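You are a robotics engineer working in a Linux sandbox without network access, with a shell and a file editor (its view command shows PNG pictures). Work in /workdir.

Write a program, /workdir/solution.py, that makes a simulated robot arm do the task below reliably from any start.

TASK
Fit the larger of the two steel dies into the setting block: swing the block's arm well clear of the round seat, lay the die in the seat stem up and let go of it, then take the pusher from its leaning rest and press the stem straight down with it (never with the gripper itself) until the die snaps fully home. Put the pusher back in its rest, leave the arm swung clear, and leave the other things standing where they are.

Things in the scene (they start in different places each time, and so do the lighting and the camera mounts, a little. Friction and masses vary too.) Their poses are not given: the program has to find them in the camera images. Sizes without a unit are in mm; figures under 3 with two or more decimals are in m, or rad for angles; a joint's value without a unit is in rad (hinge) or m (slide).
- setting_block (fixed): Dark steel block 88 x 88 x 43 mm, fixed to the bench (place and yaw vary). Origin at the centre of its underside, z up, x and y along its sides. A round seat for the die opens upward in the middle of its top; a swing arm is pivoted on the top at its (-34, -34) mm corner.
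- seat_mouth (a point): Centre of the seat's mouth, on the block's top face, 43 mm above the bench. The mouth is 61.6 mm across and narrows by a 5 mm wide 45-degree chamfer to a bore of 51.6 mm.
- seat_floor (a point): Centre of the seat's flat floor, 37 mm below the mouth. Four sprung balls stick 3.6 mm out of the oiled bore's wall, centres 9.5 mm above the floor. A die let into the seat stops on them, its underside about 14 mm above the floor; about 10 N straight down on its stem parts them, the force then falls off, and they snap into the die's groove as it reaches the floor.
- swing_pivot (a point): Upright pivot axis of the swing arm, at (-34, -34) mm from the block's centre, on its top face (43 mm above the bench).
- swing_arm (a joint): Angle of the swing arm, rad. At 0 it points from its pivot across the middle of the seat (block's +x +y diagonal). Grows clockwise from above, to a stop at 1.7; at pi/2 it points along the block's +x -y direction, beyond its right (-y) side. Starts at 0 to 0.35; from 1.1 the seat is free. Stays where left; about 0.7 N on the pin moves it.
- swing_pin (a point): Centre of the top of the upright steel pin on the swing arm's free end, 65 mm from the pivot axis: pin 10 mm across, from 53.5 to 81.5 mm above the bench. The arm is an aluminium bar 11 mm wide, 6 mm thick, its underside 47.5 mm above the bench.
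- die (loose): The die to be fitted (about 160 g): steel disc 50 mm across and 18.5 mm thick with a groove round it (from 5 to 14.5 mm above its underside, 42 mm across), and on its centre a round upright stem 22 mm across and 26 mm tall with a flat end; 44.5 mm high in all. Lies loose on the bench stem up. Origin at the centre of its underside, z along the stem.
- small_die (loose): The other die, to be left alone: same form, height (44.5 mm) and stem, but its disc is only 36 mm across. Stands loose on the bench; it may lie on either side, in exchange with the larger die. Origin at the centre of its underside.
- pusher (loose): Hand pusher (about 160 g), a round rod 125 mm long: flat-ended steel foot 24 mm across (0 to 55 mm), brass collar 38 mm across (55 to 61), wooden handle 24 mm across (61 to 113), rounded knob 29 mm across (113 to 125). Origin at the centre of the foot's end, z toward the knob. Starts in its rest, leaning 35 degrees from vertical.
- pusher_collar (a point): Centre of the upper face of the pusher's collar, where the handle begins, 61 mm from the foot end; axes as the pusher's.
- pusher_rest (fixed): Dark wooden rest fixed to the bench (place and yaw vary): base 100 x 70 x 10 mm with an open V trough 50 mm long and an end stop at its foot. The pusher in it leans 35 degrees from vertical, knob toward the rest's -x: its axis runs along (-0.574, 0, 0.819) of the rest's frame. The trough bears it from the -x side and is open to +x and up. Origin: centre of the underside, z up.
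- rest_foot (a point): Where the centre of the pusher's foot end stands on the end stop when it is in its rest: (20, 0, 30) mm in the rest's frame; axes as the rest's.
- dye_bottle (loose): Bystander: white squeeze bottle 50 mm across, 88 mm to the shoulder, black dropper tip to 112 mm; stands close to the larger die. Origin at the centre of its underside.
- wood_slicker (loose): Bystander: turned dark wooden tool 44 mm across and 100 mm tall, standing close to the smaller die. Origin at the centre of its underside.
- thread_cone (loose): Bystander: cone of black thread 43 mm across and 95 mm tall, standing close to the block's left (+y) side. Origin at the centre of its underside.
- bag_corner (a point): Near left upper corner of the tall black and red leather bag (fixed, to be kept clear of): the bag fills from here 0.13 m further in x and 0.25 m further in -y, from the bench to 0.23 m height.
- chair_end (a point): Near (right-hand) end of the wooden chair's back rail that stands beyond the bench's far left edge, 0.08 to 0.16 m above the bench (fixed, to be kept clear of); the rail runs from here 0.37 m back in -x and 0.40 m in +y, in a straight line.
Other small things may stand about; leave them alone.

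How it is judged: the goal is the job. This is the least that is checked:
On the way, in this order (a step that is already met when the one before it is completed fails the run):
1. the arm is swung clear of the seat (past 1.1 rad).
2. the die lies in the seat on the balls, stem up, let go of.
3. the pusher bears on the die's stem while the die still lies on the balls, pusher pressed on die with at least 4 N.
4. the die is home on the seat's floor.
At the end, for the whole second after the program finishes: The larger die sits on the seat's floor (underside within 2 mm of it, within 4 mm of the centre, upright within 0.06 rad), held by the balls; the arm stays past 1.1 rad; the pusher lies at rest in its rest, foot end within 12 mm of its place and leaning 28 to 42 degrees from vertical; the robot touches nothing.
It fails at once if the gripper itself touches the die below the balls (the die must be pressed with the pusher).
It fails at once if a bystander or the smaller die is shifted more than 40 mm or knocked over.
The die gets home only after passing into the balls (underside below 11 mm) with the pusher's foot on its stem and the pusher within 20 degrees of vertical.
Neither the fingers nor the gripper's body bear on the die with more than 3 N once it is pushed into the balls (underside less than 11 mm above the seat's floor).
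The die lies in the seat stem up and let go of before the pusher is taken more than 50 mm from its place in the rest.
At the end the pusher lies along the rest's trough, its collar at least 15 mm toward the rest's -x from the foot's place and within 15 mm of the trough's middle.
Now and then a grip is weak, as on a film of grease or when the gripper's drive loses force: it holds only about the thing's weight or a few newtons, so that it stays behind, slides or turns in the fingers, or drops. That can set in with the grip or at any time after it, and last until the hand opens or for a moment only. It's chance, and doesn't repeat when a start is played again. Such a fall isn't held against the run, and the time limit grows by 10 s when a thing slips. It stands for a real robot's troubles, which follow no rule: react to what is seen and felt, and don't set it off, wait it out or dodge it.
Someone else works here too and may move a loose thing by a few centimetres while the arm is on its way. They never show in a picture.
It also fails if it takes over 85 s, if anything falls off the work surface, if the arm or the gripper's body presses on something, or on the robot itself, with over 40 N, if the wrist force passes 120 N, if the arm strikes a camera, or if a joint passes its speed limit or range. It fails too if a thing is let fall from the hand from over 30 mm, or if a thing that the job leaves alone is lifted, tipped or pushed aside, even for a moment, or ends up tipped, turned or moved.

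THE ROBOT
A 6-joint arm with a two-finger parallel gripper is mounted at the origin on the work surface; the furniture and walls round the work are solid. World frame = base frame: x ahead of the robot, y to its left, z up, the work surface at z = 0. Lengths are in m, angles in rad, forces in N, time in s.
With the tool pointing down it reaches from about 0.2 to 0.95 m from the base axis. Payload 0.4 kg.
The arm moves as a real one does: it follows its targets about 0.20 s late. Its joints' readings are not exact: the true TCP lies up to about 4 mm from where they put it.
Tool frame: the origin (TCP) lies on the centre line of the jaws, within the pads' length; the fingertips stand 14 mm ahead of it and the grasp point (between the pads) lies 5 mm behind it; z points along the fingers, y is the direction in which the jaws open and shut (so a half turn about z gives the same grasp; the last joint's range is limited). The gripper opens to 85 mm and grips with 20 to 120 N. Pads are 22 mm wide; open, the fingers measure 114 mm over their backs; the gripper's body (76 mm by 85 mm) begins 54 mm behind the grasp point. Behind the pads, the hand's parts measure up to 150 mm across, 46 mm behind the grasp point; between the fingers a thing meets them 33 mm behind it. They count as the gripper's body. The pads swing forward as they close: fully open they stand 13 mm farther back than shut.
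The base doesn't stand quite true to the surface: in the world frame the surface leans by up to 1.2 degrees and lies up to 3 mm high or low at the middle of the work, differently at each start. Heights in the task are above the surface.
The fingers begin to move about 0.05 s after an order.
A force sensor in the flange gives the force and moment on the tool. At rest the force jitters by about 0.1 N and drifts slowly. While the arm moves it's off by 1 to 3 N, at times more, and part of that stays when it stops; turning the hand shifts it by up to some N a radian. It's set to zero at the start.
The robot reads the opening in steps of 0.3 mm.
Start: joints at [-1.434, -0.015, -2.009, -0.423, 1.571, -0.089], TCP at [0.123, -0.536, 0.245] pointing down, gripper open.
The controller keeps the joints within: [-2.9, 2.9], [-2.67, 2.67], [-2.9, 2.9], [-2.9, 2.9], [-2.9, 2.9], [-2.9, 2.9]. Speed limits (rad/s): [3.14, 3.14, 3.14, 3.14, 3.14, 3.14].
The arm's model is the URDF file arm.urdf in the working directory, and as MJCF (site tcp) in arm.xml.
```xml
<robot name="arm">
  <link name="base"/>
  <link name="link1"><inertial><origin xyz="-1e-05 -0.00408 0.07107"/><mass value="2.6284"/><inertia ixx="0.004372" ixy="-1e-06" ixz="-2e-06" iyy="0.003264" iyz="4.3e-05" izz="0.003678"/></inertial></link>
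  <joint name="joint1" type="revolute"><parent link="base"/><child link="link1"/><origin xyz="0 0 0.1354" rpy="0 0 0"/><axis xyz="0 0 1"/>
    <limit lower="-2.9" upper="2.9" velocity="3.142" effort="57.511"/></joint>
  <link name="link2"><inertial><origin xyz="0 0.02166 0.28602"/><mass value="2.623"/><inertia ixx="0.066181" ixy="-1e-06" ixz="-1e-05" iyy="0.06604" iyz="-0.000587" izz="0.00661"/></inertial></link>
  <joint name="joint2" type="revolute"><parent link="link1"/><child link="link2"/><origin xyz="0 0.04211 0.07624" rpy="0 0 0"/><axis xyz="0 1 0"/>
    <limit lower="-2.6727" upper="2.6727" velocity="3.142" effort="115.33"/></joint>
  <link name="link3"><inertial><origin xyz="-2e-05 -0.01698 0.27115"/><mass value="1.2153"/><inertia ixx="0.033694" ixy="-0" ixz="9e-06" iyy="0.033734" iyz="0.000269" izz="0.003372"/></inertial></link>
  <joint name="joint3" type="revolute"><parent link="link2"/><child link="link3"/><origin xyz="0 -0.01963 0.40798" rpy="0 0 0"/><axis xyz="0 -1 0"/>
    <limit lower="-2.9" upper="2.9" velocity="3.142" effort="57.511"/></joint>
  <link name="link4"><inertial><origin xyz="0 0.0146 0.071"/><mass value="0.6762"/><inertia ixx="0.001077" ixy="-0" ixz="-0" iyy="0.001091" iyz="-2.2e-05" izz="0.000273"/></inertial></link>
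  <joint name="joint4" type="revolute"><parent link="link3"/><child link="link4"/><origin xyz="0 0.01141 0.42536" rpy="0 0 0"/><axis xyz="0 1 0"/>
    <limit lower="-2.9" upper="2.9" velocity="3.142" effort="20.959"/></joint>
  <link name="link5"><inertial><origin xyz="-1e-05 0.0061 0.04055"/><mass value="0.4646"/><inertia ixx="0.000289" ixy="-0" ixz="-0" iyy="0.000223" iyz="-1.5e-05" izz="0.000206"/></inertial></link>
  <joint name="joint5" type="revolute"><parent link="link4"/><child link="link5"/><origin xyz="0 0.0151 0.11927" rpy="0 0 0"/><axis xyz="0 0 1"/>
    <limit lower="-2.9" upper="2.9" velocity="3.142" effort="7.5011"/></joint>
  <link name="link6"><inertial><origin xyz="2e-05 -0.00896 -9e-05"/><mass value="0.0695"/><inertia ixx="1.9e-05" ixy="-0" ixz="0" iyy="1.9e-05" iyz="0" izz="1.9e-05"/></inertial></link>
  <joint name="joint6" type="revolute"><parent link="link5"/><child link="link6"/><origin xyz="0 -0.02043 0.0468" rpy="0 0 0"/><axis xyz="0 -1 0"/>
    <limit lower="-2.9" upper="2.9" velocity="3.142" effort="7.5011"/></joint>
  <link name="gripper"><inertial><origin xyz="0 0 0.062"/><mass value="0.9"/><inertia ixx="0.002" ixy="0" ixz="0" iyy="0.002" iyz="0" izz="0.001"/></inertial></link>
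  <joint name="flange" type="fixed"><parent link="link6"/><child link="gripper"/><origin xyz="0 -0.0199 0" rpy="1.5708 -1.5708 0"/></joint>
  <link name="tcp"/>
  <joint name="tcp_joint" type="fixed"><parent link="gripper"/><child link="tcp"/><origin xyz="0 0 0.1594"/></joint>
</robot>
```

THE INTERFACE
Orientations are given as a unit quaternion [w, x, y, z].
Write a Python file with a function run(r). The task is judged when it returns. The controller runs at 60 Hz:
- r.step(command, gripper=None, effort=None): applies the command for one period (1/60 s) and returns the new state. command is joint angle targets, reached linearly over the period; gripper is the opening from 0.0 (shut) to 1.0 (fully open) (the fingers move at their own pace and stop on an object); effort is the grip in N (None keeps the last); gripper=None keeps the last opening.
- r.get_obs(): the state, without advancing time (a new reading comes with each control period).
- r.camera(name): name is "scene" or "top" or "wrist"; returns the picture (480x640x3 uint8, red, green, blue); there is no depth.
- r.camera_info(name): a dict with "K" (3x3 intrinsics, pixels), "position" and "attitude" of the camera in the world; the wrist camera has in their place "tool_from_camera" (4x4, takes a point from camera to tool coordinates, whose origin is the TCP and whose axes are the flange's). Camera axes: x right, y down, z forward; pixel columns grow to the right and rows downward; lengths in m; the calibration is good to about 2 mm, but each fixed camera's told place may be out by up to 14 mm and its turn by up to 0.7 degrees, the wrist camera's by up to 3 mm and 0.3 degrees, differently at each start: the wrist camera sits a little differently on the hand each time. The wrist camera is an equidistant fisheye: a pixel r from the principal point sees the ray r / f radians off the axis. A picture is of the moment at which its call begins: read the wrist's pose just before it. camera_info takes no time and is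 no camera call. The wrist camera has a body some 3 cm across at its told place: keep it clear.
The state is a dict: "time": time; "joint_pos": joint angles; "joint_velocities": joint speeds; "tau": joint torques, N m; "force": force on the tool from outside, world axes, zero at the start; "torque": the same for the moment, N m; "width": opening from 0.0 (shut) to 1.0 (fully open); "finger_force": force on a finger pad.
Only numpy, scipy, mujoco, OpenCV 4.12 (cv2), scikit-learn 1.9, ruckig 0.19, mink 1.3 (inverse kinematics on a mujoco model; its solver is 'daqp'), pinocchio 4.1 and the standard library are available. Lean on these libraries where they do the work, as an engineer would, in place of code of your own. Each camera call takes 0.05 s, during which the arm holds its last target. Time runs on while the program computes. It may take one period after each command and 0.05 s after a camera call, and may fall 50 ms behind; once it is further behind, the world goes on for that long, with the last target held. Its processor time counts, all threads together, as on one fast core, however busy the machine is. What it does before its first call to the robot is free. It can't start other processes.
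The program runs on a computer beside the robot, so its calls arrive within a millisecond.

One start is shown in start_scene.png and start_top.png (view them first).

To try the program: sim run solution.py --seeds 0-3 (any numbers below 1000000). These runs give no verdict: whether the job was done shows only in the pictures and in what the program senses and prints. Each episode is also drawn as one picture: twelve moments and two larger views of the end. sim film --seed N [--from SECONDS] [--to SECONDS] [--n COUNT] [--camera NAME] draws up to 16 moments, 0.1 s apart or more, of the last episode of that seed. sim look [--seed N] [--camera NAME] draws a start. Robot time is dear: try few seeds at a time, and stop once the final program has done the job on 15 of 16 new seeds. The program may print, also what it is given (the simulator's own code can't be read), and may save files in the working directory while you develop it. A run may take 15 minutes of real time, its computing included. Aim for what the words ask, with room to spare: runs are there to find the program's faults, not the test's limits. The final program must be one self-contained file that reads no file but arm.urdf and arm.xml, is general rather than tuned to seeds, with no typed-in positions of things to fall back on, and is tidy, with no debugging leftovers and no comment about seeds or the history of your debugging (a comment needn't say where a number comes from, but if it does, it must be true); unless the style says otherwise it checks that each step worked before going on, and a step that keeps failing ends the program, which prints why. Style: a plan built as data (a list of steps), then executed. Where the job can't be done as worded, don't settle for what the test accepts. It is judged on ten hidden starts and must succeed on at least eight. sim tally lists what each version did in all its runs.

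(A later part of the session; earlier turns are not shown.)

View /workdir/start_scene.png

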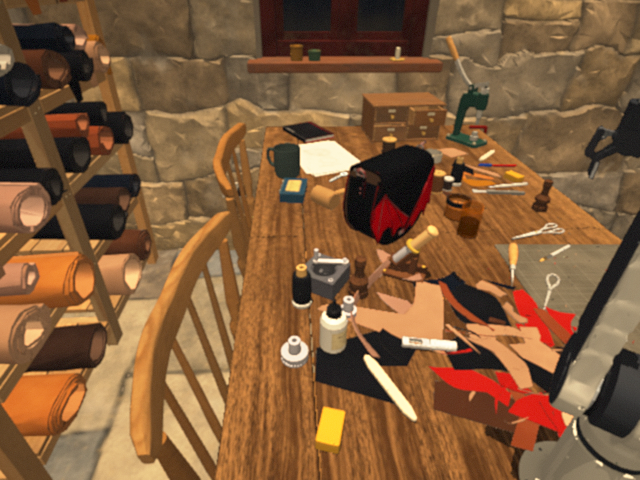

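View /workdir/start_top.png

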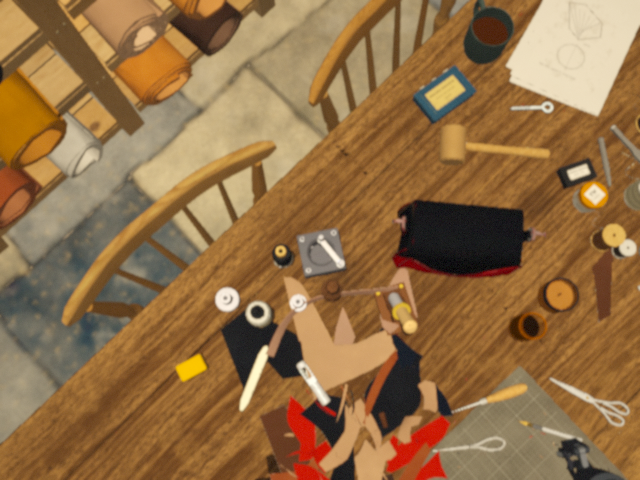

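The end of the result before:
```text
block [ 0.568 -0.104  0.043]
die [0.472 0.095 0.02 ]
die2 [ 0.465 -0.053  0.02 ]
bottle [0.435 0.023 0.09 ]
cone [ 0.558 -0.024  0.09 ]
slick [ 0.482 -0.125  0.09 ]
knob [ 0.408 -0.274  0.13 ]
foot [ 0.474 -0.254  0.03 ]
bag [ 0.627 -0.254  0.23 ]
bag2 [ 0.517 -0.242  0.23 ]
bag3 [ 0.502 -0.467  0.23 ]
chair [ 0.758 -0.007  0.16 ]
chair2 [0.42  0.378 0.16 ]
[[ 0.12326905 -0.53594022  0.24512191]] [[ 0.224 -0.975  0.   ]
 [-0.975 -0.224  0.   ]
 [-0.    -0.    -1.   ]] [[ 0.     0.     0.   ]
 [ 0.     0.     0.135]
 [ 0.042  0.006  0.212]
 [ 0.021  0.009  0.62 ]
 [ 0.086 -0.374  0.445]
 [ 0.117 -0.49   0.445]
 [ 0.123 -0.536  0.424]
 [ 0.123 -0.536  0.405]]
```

```bash
cd /workdir; mkdir -p data; cat > survey.py <<'E'
import numpy as np, cv2, mujoco, pickle, glob
from scipy.spatial.transform import Rotation as Rot
m=mujoco.MjModel.from_xml_path('arm.xml');d=mujoco.MjData(m)
def fk(q):
    d.qpos[:]=q;mujoco.mj_kinematics(m,d);T=np.eye(4);T[:3,3]=d.site_xpos[0];T[:3,:3]=d.site_xmat[0].reshape(3,3);return T
def ik(p,R,q):
    q=q.copy();J=np.zeros((6,6))
    for i in range(100):
        T=fk(q);mujoco.mj_comPos(m,d);mujoco.mj_jacSite(m,d,J[:3],J[3:],0)
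        e=np.r_[p-T[:3,3],Rot.from_matrix(R@T[:3,:3].T).as_rotvec()]
        if abs(e).max()<1e-6:break
        dq=np.linalg.solve(J.T@J+1e-5*np.eye(6),J.T@e);q+=dq*min(1,.2/abs(dq).max())
    return q
def down(yaw,tilt=0):
    return Rot.from_euler('ZY',[yaw,-tilt]).as_matrix()@np.diag([1,-1,-1.])
def run(r):
    q=r.get_obs()['joint_pos'].copy();out={'views':[]}
    for n in('top','scene'): out[n]=(r.camera(n),r.camera_info(n))
    out['wi']=r.camera_info('wrist')
    for p,yaw,tilt,T in [((.36,-.24,.26),0,0,2),((.36,-.27,.19),.3,.6,1.5),((.42,-.1,.24),0,0,1.5),((.42,.04,.17),0,0,1.5),((.42,-.06,.17),0,0,1),((.52,-.09,.16),0,0,1.2),((.56,-.12,.16),1.57,0,1.8)]:
        g=ik(np.array(p),down(yaw,tilt),q);n=int(T*60)
        for i in range(1,n+1):
            s=i/n;s=s**3*(10-15*s+6*s*s);r.step(q+(g-q)*s)
        q=g;log=[]
        for i in range(40):o=r.step(q);log.append(np.linalg.norm(fk(o['joint_pos'])[:3,3]-p)*1e3)
        print(q.round(2),np.round(log[::4],2),o['force'].round(2))
        out['views'].append((fk(o['joint_pos']),r.camera('wrist')))
    pickle.dump(out,open('data/s%d.pkl'%int(out['top'][1]['position'][0]*1e6),'wb'))
E
sim run survey.py --seeds 0-3; ls data; python -c "
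import pickle,glob,cv2,numpy as np
for k,f in enumerate(sorted(glob.glob('data/*'))):
    o=pickle.load(open(f,'rb'));v=[i for T,i in o['views']]+[o['top'][0],o['scene'][0]]
    cv2.imwrite(f'm{k}.png',np.vstack([np.hstack(v[i:i+3]) for i in (0,3,6)])[...,::-1])"
```

View /workdir/m0.png

```text
seed 0: ran (16.92 s)
  peaks (forces smoothed over 0.04 s; joint_speed as a share of its limit): {'wrist_N': 1.16, 'joint_speed': 0.53}
  printed:
    [-0.7  -0.35 -2.24 -0.32  1.57 -0.7 ] [3.07 1.5  0.75 0.42 0.26 0.21 0.18 0.17 0.14 0.11] [-10.86  -5.46  -0.68]
    [-1.   -0.22 -2.52 -0.91  2.15 -1.25] [1.06 0.98 0.79 0.57 0.32 0.07 0.51 1.14 1.23 1.02] [-9.52 -7.68 -5.24]
    [-0.35 -0.33 -2.28 -0.38  1.57 -0.35] [5.74 3.75 2.49 1.69 1.17 0.8  0.54 0.36 0.24 0.16] [-11.12  -4.94  -0.8 ]
    [-0.02 -0.25 -2.41 -0.59  1.57 -0.02] [3.22 1.66 0.89 0.53 0.36 0.28 0.22 0.18 0.14 0.11] [-10.79  -5.96   0.09]
    [-0.26 -0.24 -2.41 -0.59  1.57 -0.26] [5.66 2.98 1.63 1.   0.66 0.46 0.54 1.03 2.23 1.99] [-10.98  -5.91  -0.48]
    [-0.26  0.05 -2.17 -0.66  1.57 -0.26] [4.55 2.41 1.24 0.65 0.35 0.21 0.14 0.1  0.07 0.05] [-10.66  -5.12  -0.04]
    [-0.3   0.16 -2.06 -0.64  1.57 -1.87] [0.62 0.44 0.32 0.24 0.19 0.15 0.12 0.09 0.07 0.05] [ -6.32 -17.98   0.02]
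seed 1: ran (16.92 s)
  peaks (forces smoothed over 0.04 s; joint_speed as a share of its limit): {'wrist_N': 1.15, 'joint_speed': 0.53}
  printed:
    [-0.7  -0.35 -2.24 -0.32  1.57 -0.7 ] [3.05 1.49 0.75 0.55 1.06 1.17 1.29 1.45 1.72 1.44] [ 1.72  8.22 -0.16]
    [-1.   -0.22 -2.52 -0.91  2.15 -1.25] [0.46 0.29 0.25 0.21 0.18 0.13 0.11 0.08 0.07 0.05] [-2.87  8.29  2.67]
    [-0.35 -0.33 -2.28 -0.38  1.57 -0.35] [5.36 3.54 2.45 1.72 1.14 0.98 0.88 0.76 0.61 0.51] [ 2.17  7.86 -0.31]
    [-0.02 -0.25 -2.41 -0.59  1.57 -0.02] [3.08 1.56 0.82 0.5  0.35 0.26 0.21 0.17 0.14 0.1 ] [2.   7.73 0.48]
    [-0.26 -0.24 -2.41 -0.59  1.57 -0.26] [5.71 3.03 1.67 1.02 0.67 0.45 0.31 0.22 0.17 0.14] [ 2.43  8.46 -0.15]
    [-0.26  0.05 -2.17 -0.66  1.57 -0.26] [4.52 2.43 1.35 0.88 0.73 0.69 0.67 0.6  0.47 0.35] [1.35 8.29 0.89]
    [-0.3   0.16 -2.06 -0.64  1.57 -1.87] [1.69 1.38 1.08 0.8  0.56 0.37 0.23 0.13 0.07 0.05] [-6.61 11.19 -0.21]
seed 2: ran (16.92 s)
  peaks (forces smoothed over 0.04 s; joint_speed as a share of its limit): {'wrist_N': 1.1, 'joint_speed': 0.53}
  printed:
    [-0.7  -0.35 -2.24 -0.32  1.57 -0.7 ] [2.92 1.37 0.65 0.34 0.23 0.18 0.17 0.16 0.14 0.11] [-0.81  2.19  0.38]
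    [-1.   -0.22 -2.52 -0.91  2.15 -1.25] [1.07 0.98 0.79 0.49 0.07 0.81 1.19 0.94 0.84 0.63] [-1.35  2.55  0.35]
    [-0.35 -0.33 -2.28 -0.38  1.57 -0.35] [5.64 3.67 2.42 1.65 1.13 0.77 0.52 0.35 0.24 0.15] [-0.54  2.28 -0.16]
    [-0.02 -0.25 -2.41 -0.59  1.57 -0.02] [3.24 1.68 0.9  0.54 0.37 0.28 0.22 0.18 0.14 0.11] [-0.31  1.99  0.08]
    [-0.26 -0.24 -2.41 -0.59  1.57 -0.26] [5.62 2.96 1.63 1.   0.66 0.51 0.83 1.81 2.   1.86] [-0.34  2.26 -0.03]
    [-0.26  0.05 -2.17 -0.66  1.57 -0.26] [4.55 2.41 1.25 0.65 0.35 0.2  0.12 0.09 0.06 0.04] [-1.03  2.52  0.1 ]
    [-0.3   0.16 -2.06 -0.64  1.57 -1.87] [0.61 0.43 0.32 0.24 0.19 0.15 0.12 0.09 0.07 0.06] [-4.47  3.33  0.39]
seed 3: ran (16.92 s)
  peaks (forces smoothed over 0.04 s; joint_speed as a share of its limit): {'wrist_N': 1.1, 'joint_speed': 0.53}
  printed:
    [-0.7  -0.35 -2.24 -0.32  1.57 -0.7 ] [3.11 1.51 0.73 0.39 0.26 0.2  0.18 0.16 0.13 0.11] [-3.05 -0.66 -0.86]
    [-1.   -0.22 -2.52 -0.91  2.15 -1.25] [1.07 0.98 0.78 0.39 0.35 1.38 0.91 0.95 0.72 0.52] [-3.39  0.12 -1.31]
    [-0.35 -0.33 -2.28 -0.38  1.57 -0.35] [5.66 3.67 2.43 1.65 1.14 0.78 0.52 0.34 0.23 0.16] [-2.82 -0.34 -0.89]
    [-0.02 -0.25 -2.41 -0.59  1.57 -0.02] [3.19 1.63 0.87 0.53 0.36 0.28 0.22 0.18 0.15 0.11] [-2.66 -0.18 -0.51]
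    [-0.26 -0.24 -2.41 -0.59  1.57 -0.26] [5.7  3.   1.65 1.   0.66 0.45 0.31 0.28 0.36 0.45] [-2.25  0.26 -0.97]
    [-0.26  0.05 -2.17 -0.66  1.57 -0.26] [4.58 2.44 1.27 0.67 0.37 0.22 0.16 0.14 0.14 0.14] [-2.99  0.34 -0.93]
    [-0.3   0.16 -2.06 -0.64  1.57 -1.87] [0.6  0.43 0.31 0.24 0.19 0.16 0.12 0.09 0.08 0.05] [-3.36 -2.72 -0.52]
seed 0 drawn, picture: /workdir/pics/film_5_0.png
seed 1 drawn, picture: /workdir/pics/film_5_1.png
seed 2 drawn, picture: /workdir/pics/film_5_2.png
seed 3 drawn, picture: /workdir/pics/film_5_3.png
4 run
s302026.pkl
s311328.pkl
s333787.pkl
s346725.pkl
```

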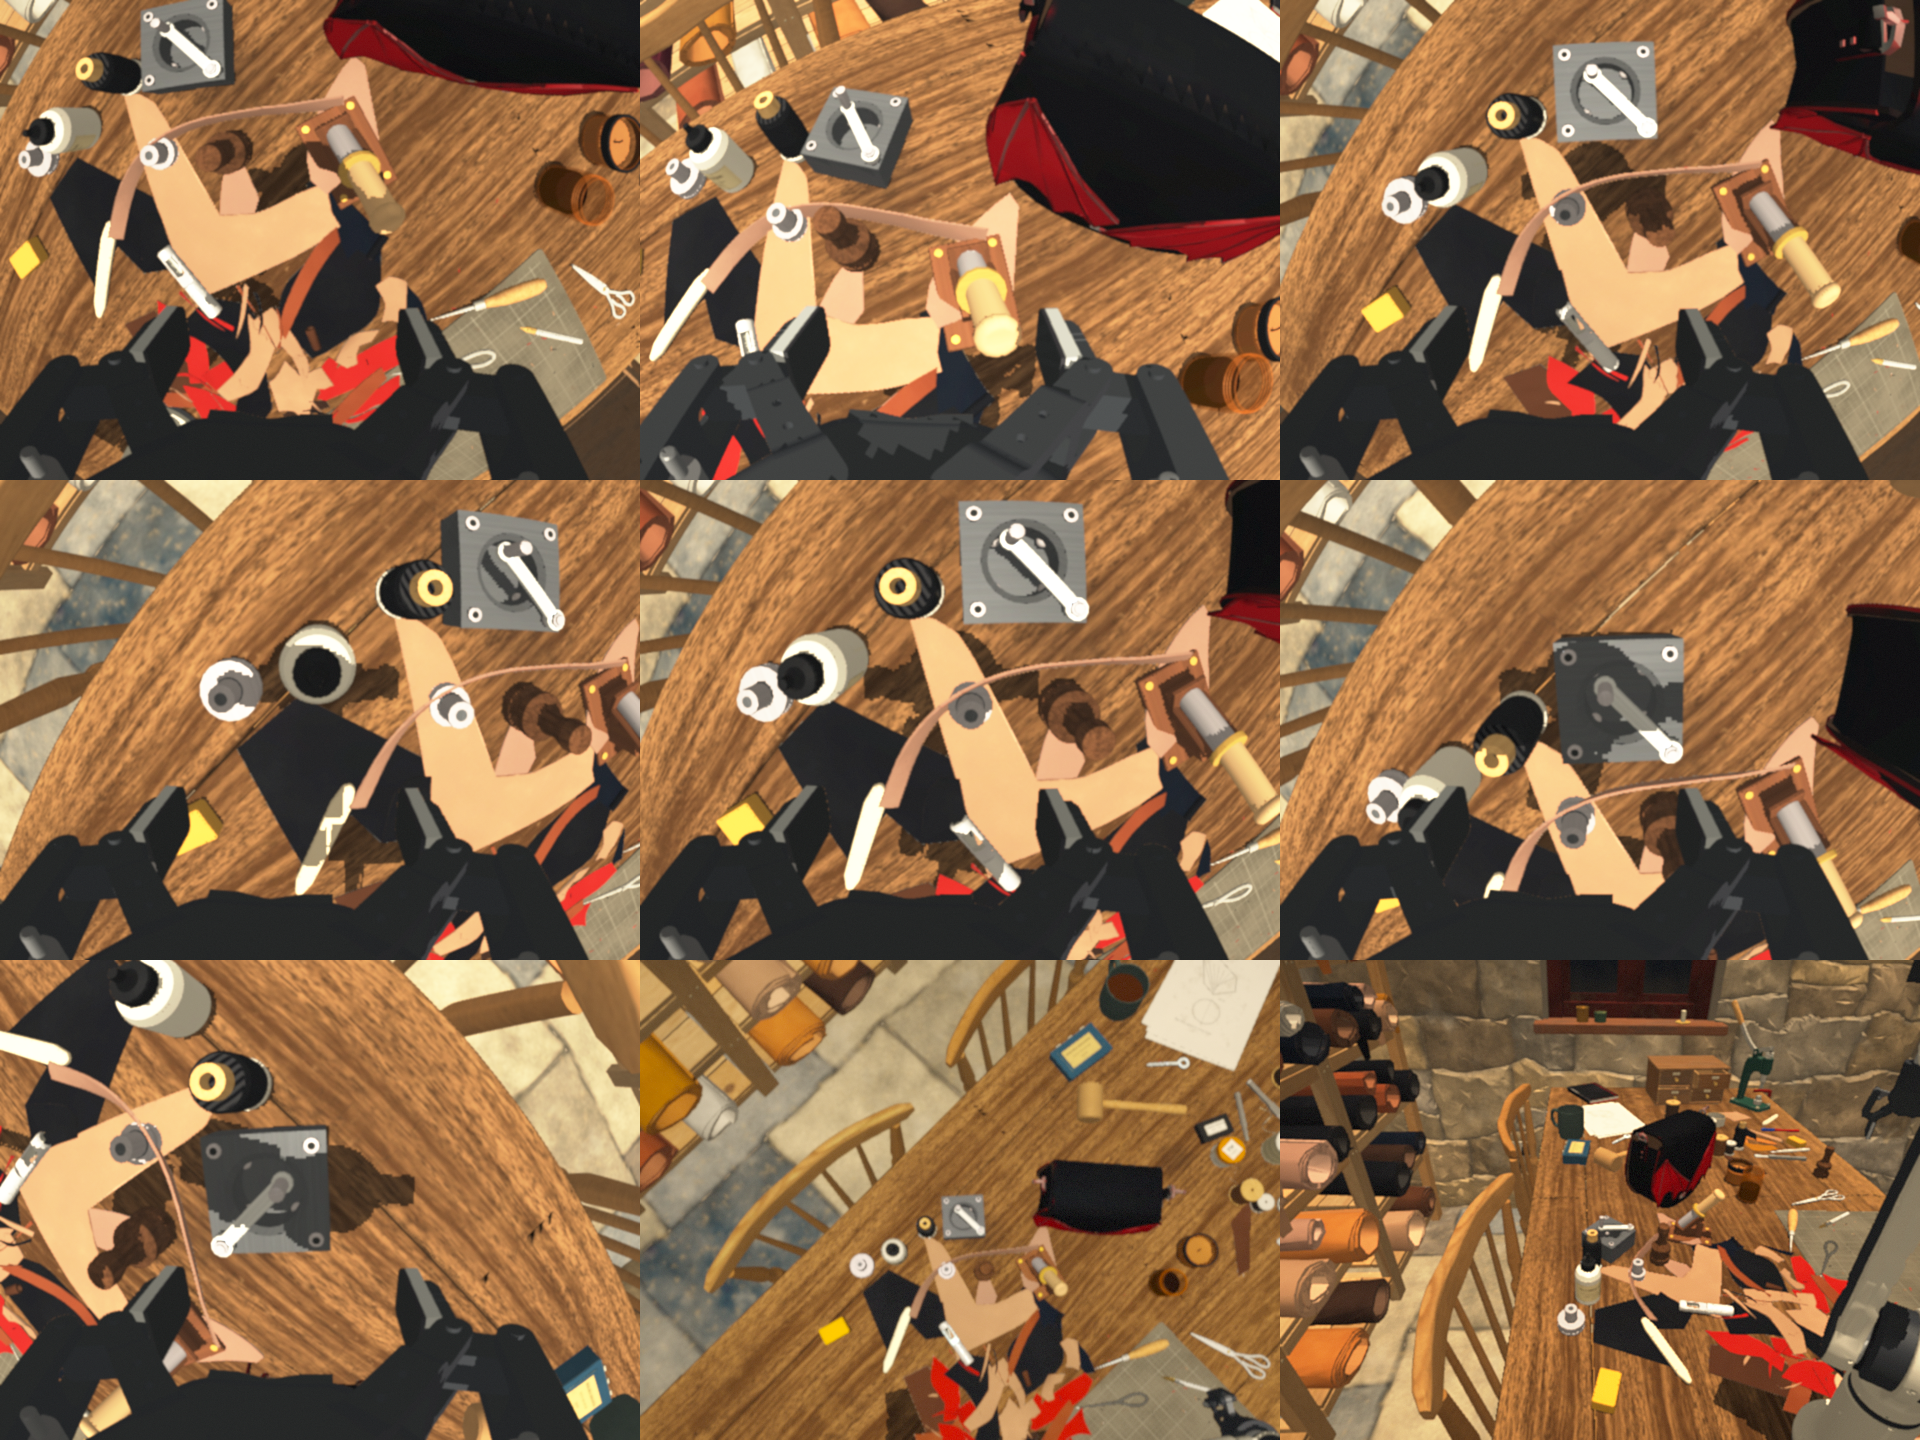

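View /workdir/m1.png

View /workdir/m3.png

View /workdir/pics/film_5_0.png

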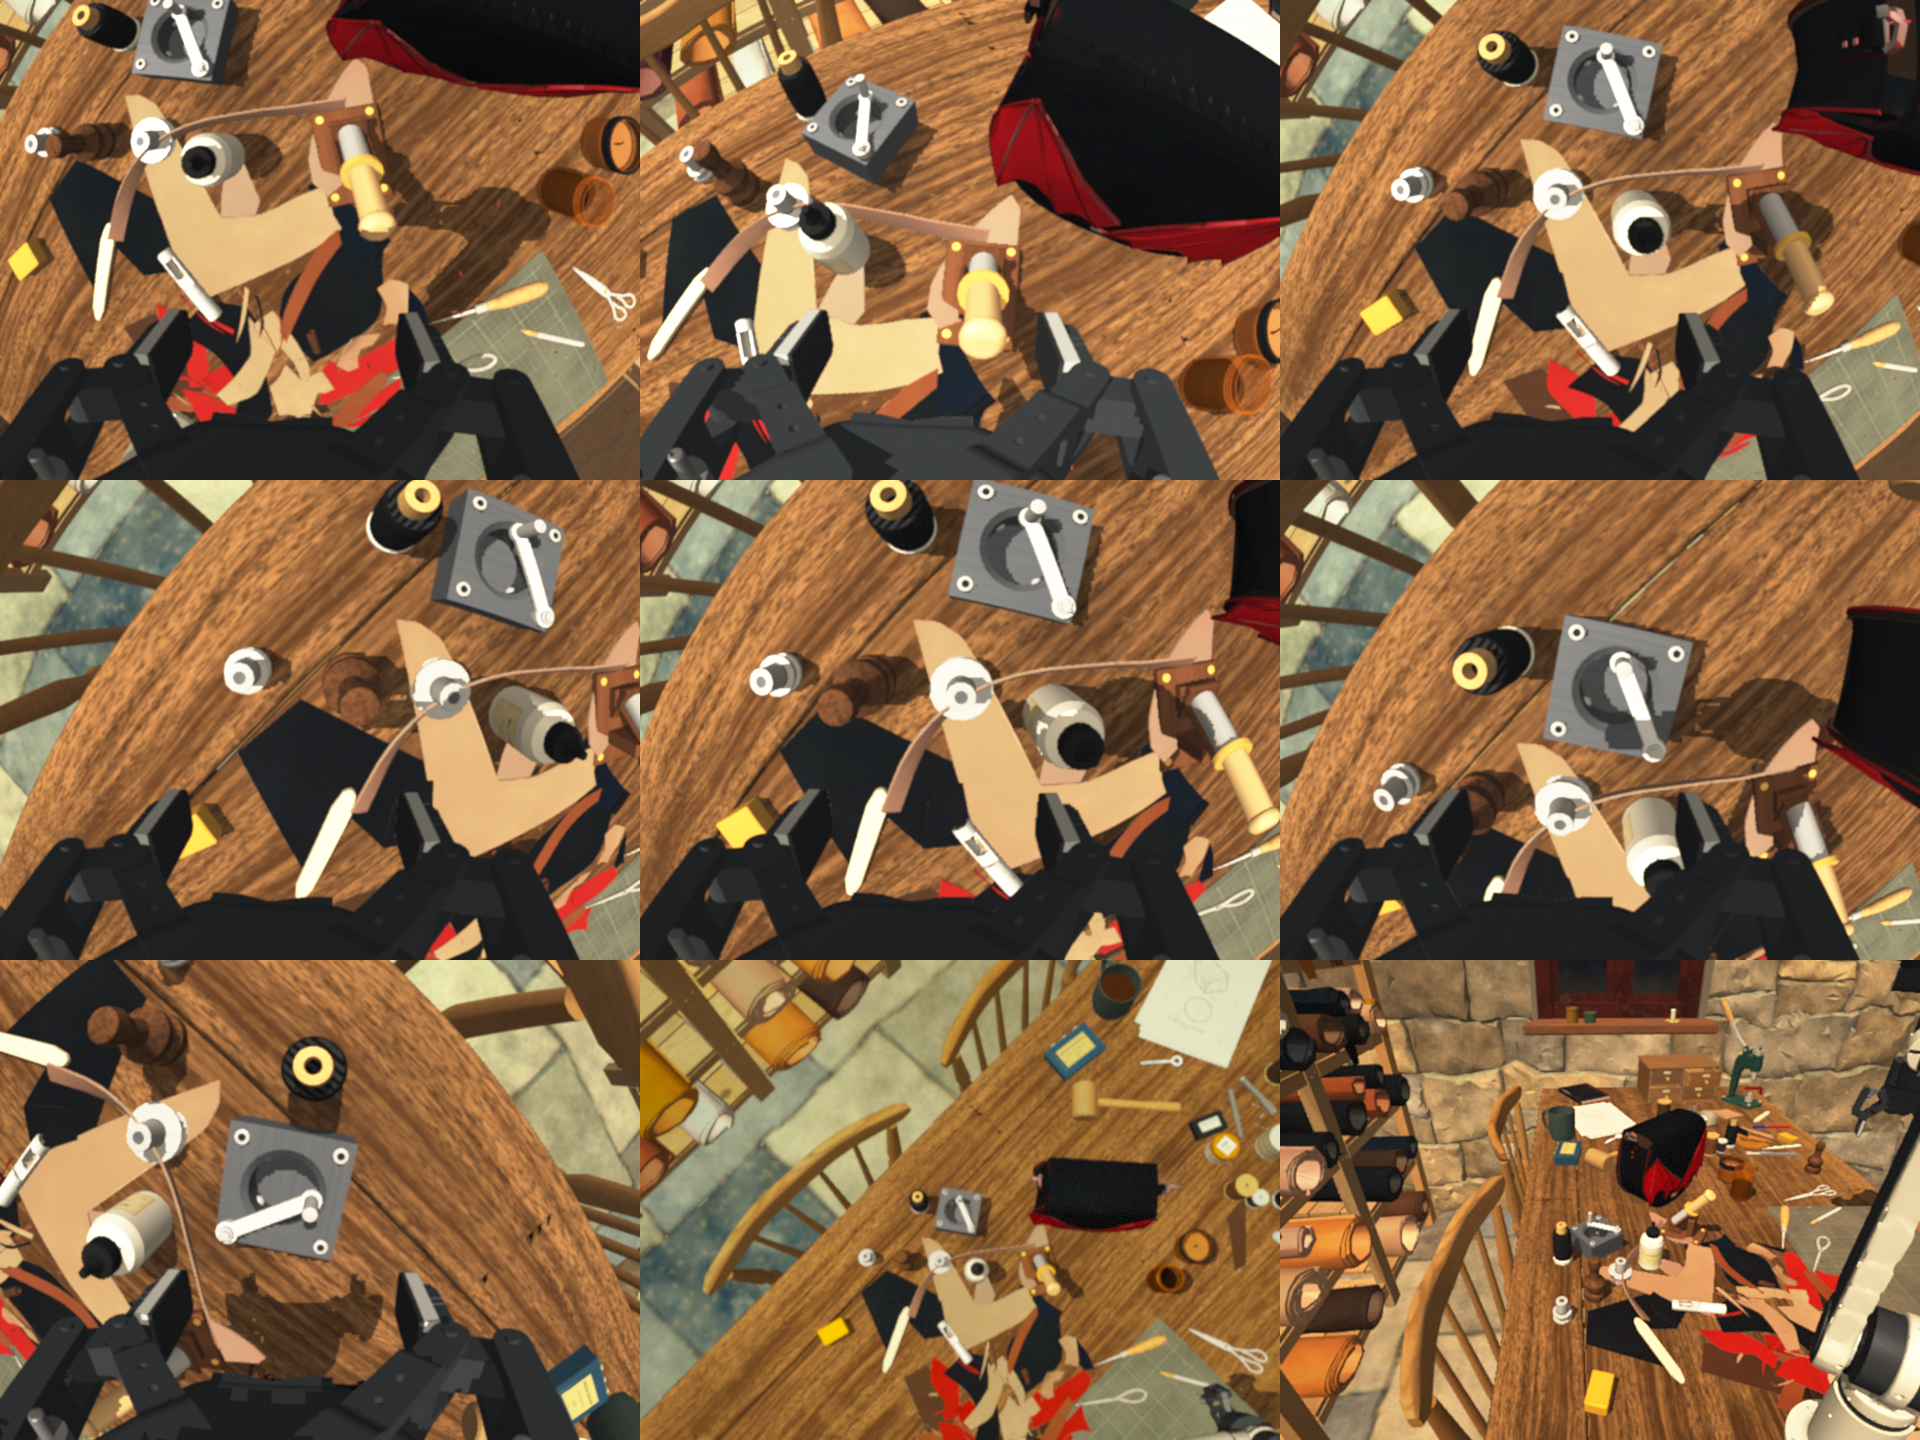

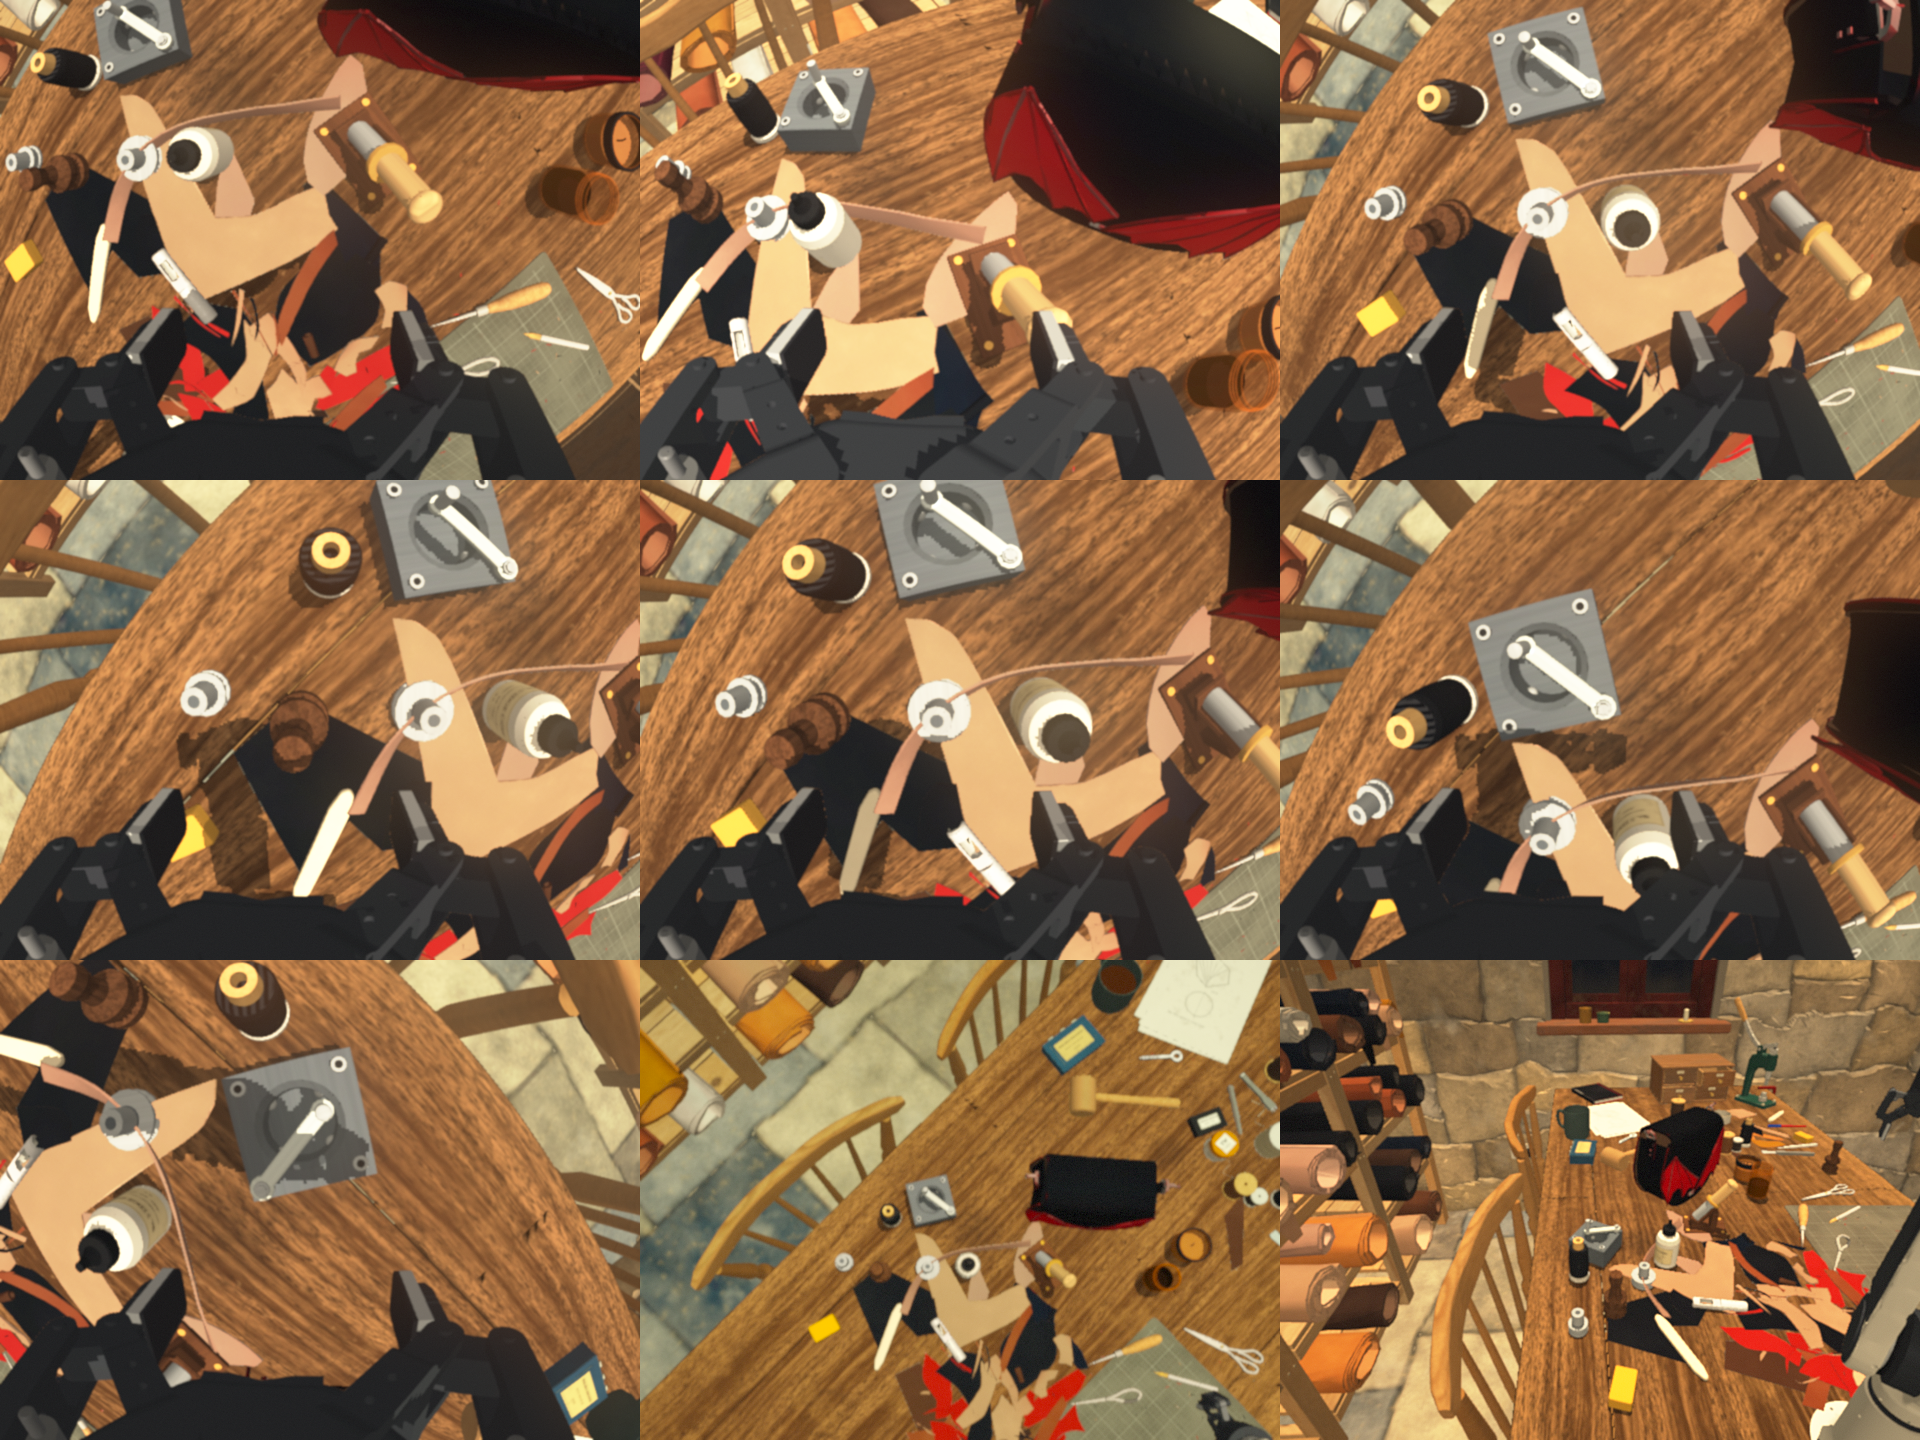

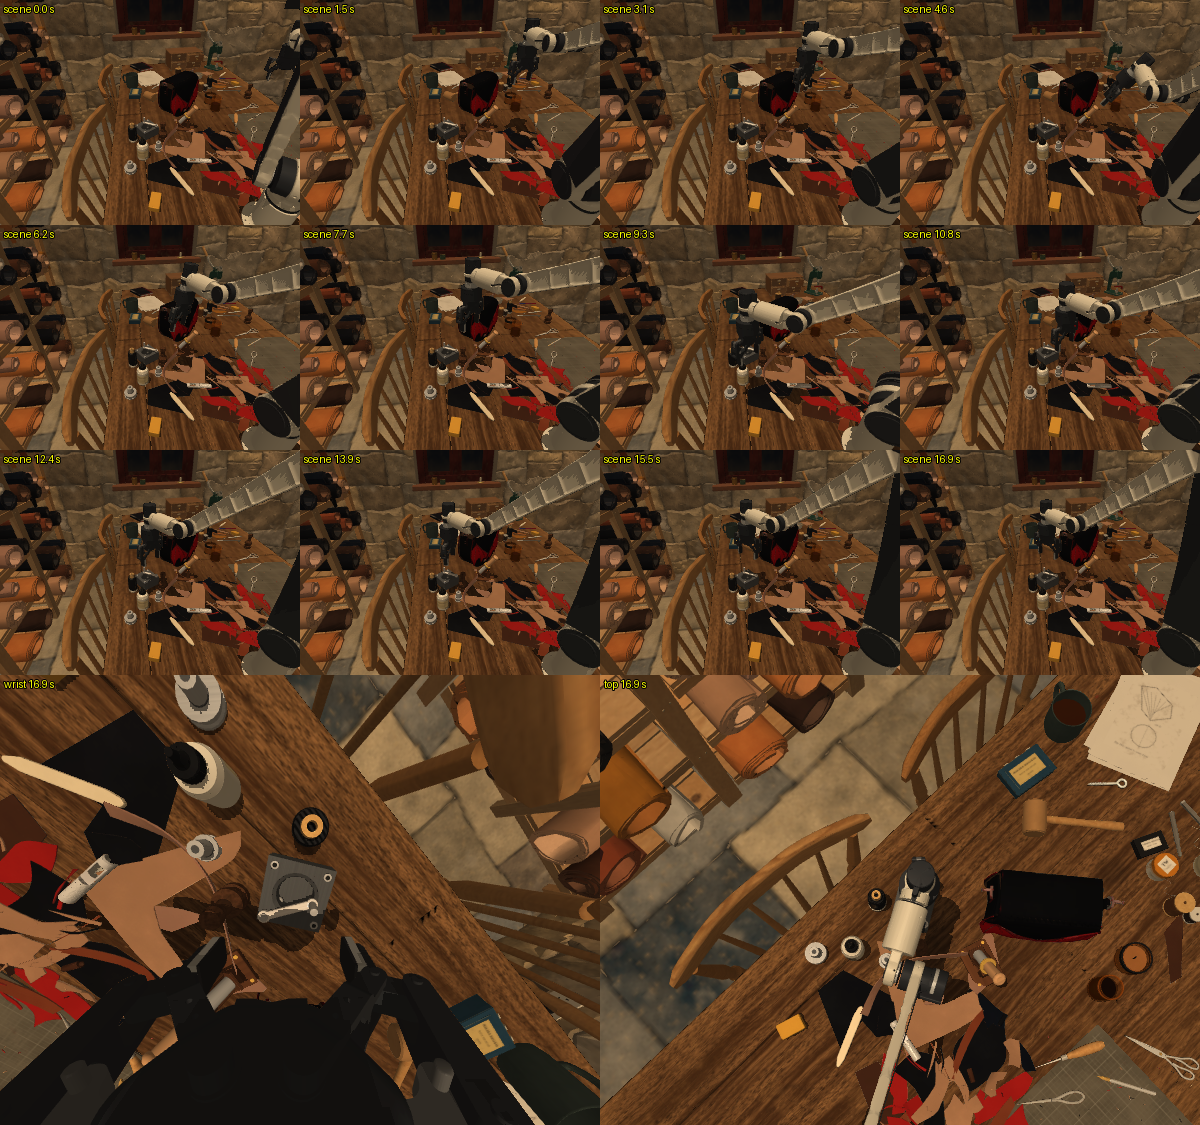

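```bash
cd /workdir; for s in $(seq 10 29); do sim look --seed $s --camera top >/dev/null; done; python -c "
import pickle,glob,cv2,numpy as np
fs=sorted(glob.glob('pics/look_*.png'),key=lambda f:int(f[10:-4]))[-20:]
c=[cv2.resize(cv2.imread(f)[170:370,180:480],None,fx=1.3,fy=1.3,interpolation=cv2.INTER_CUBIC) for f in fs]
cv2.imwrite('m.png',np.vstack([np.hstack(c[i:i+5]) for i in range(0,20,5)]))
O=[pickle.load(open(f,'rb')) for f in sorted(glob.glob('data/*'))]
def z(k,v,x,y,s=160): return cv2.resize(O[k]['views'][v][1][y:y+s,x:x+s,::-1],(640,640),interpolation=cv2.INTER_CUBIC)
cv2.imwrite('z.png',np.vstack([np.hstack([z(1,5,260,125),z(0,5,260,135),z(1,4,270,160,100)]),np.hstack([z(0,3,180,160,100),z(3,2,440,150),z(1,1,270,220)])]))
"
```

View /workdir/m.png

View /workdir/z.png

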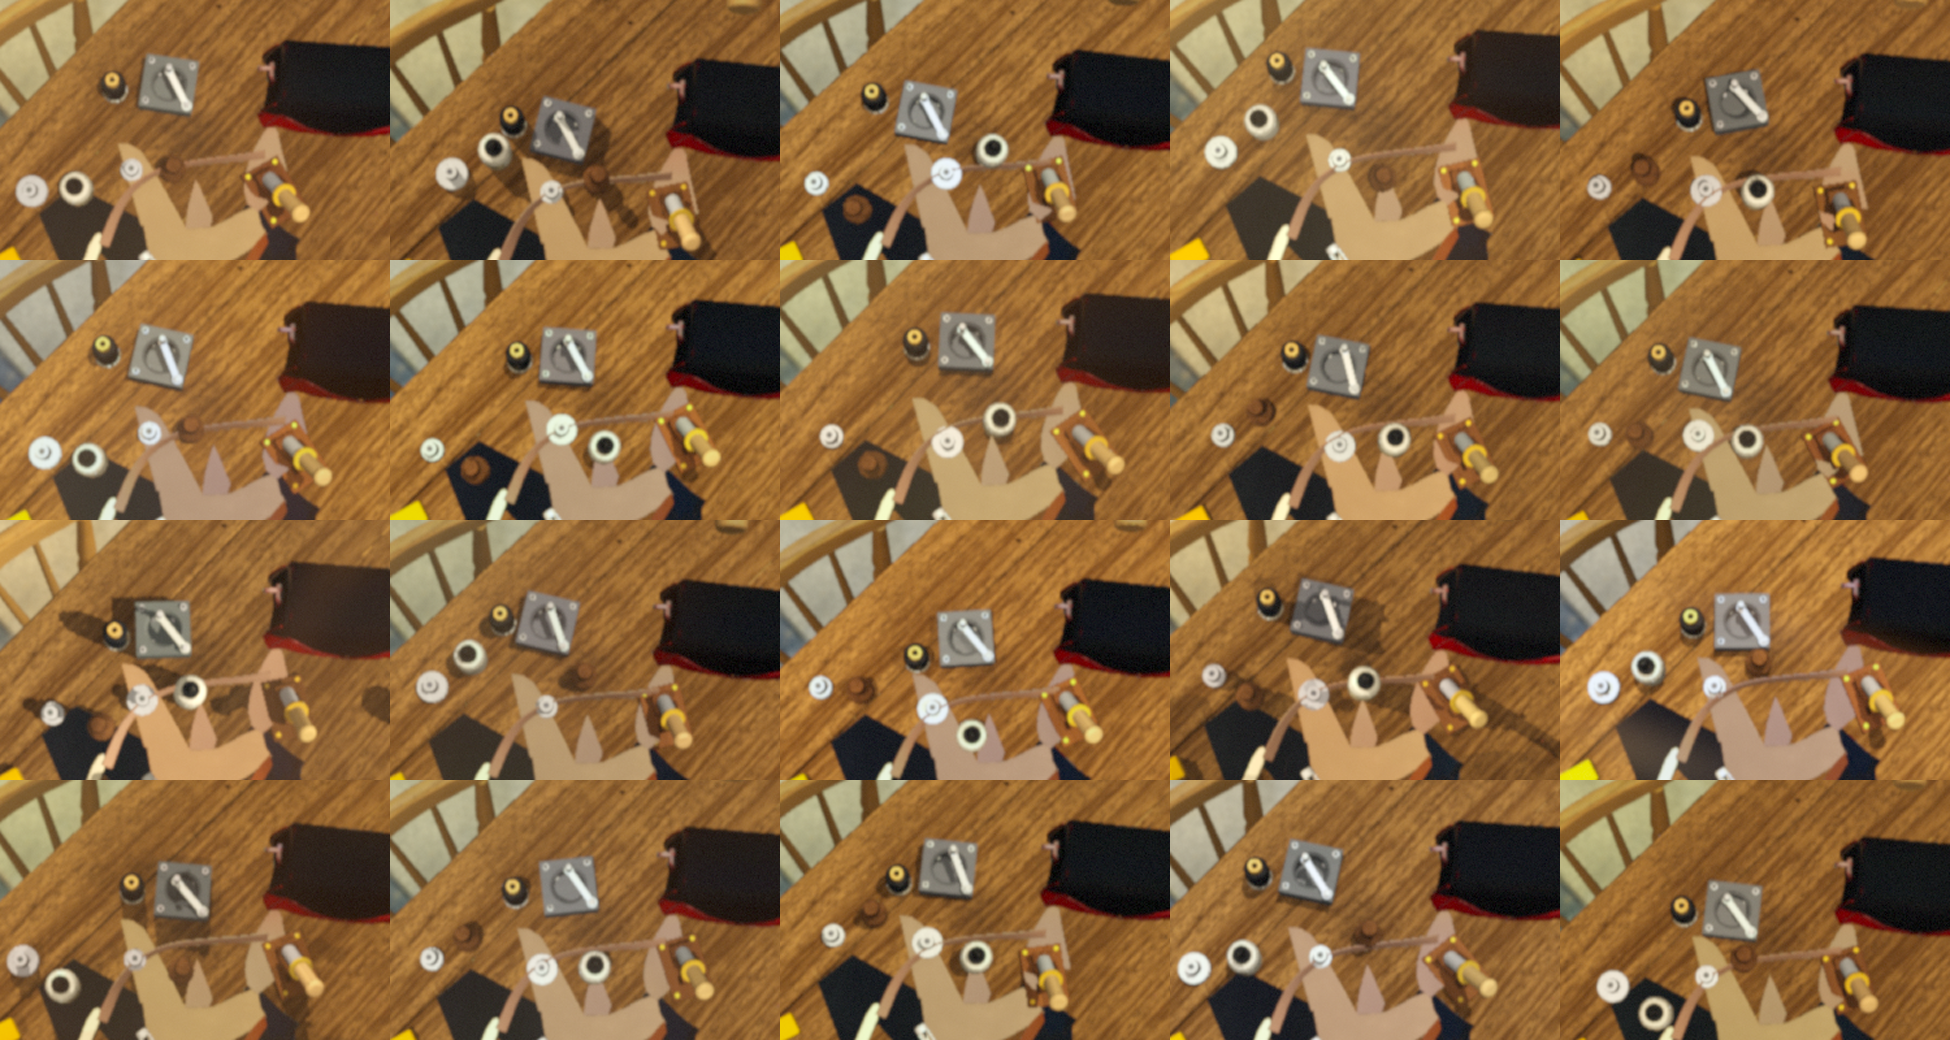

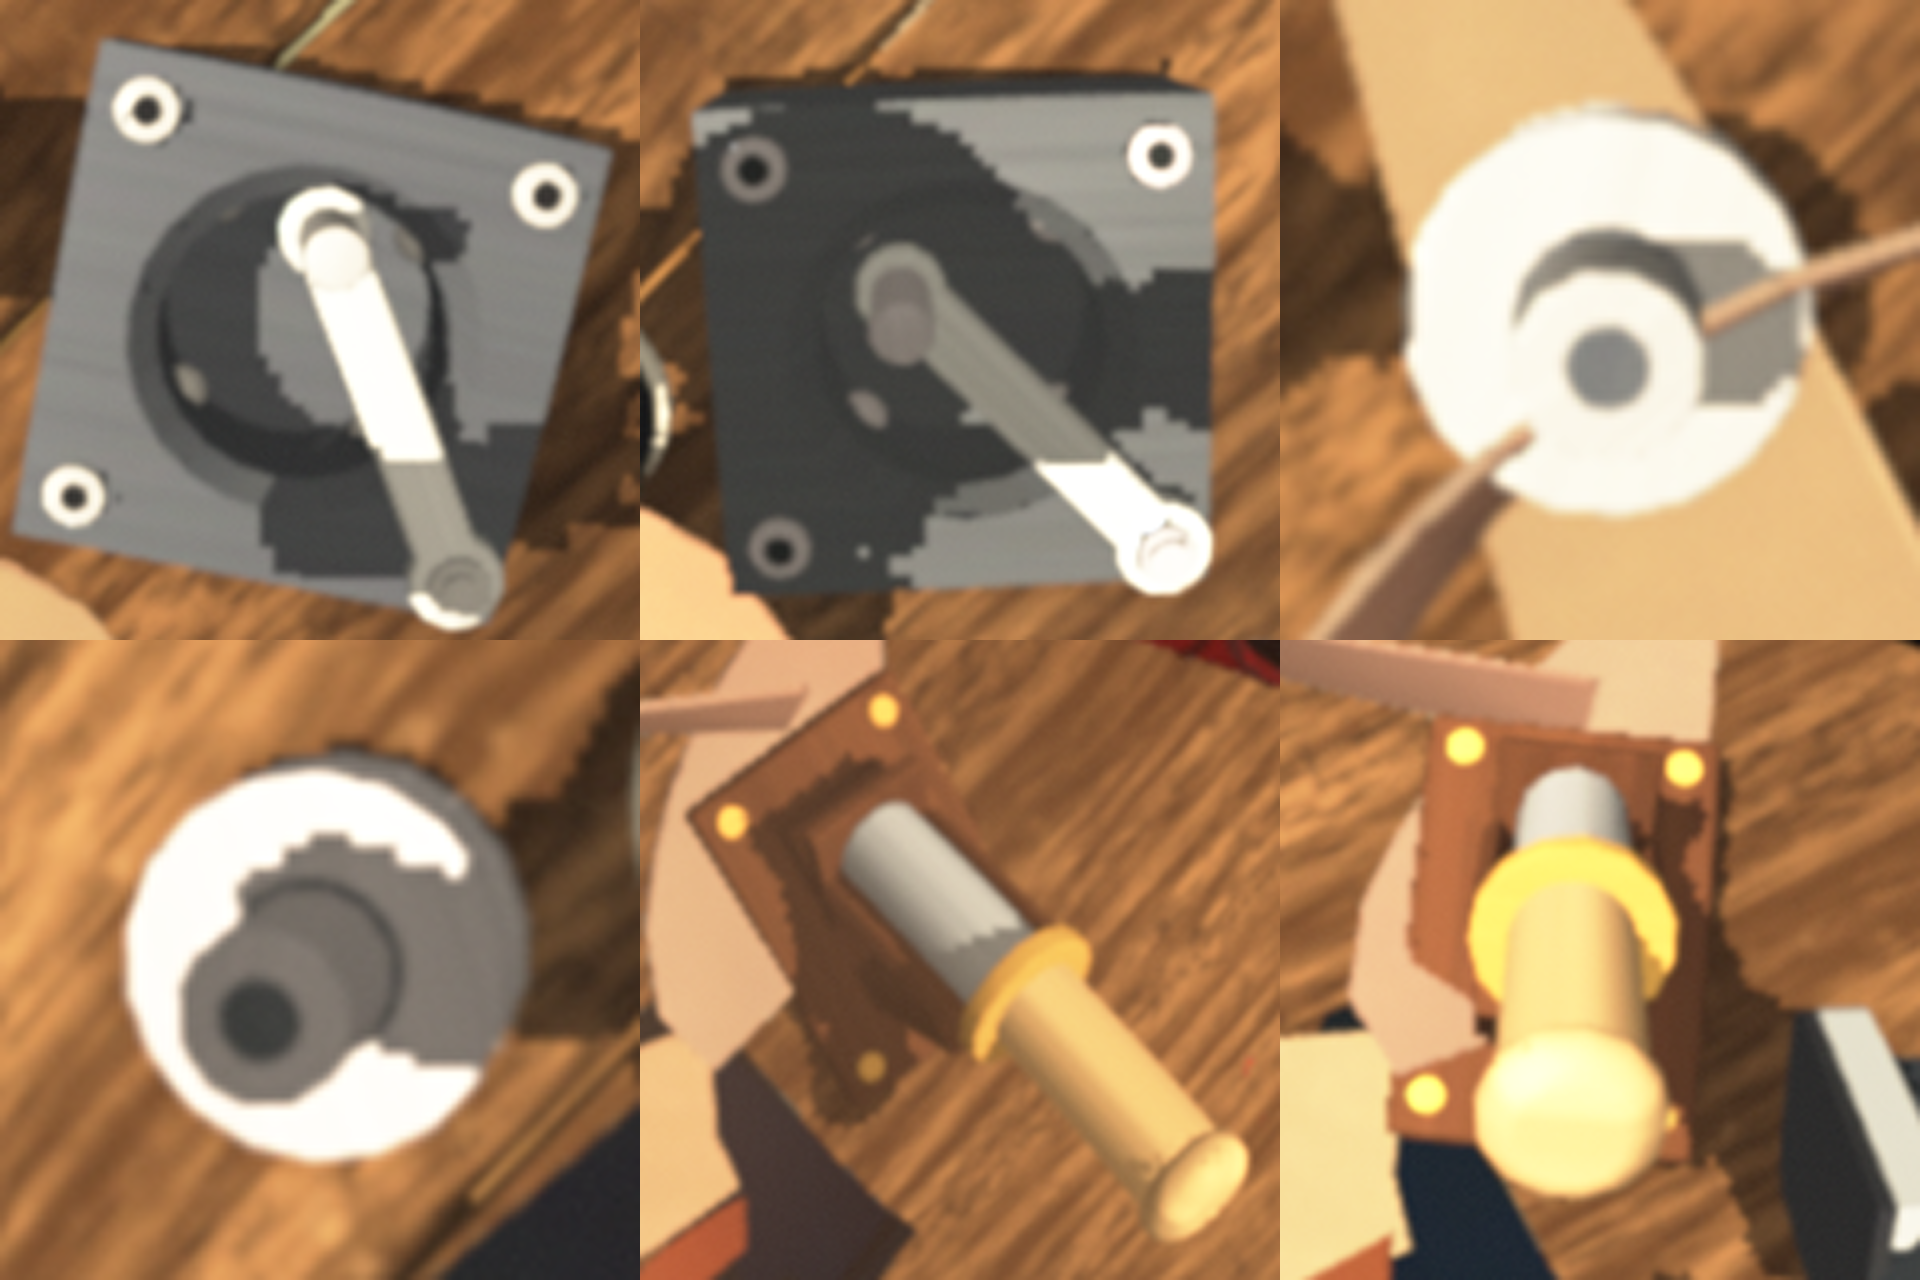

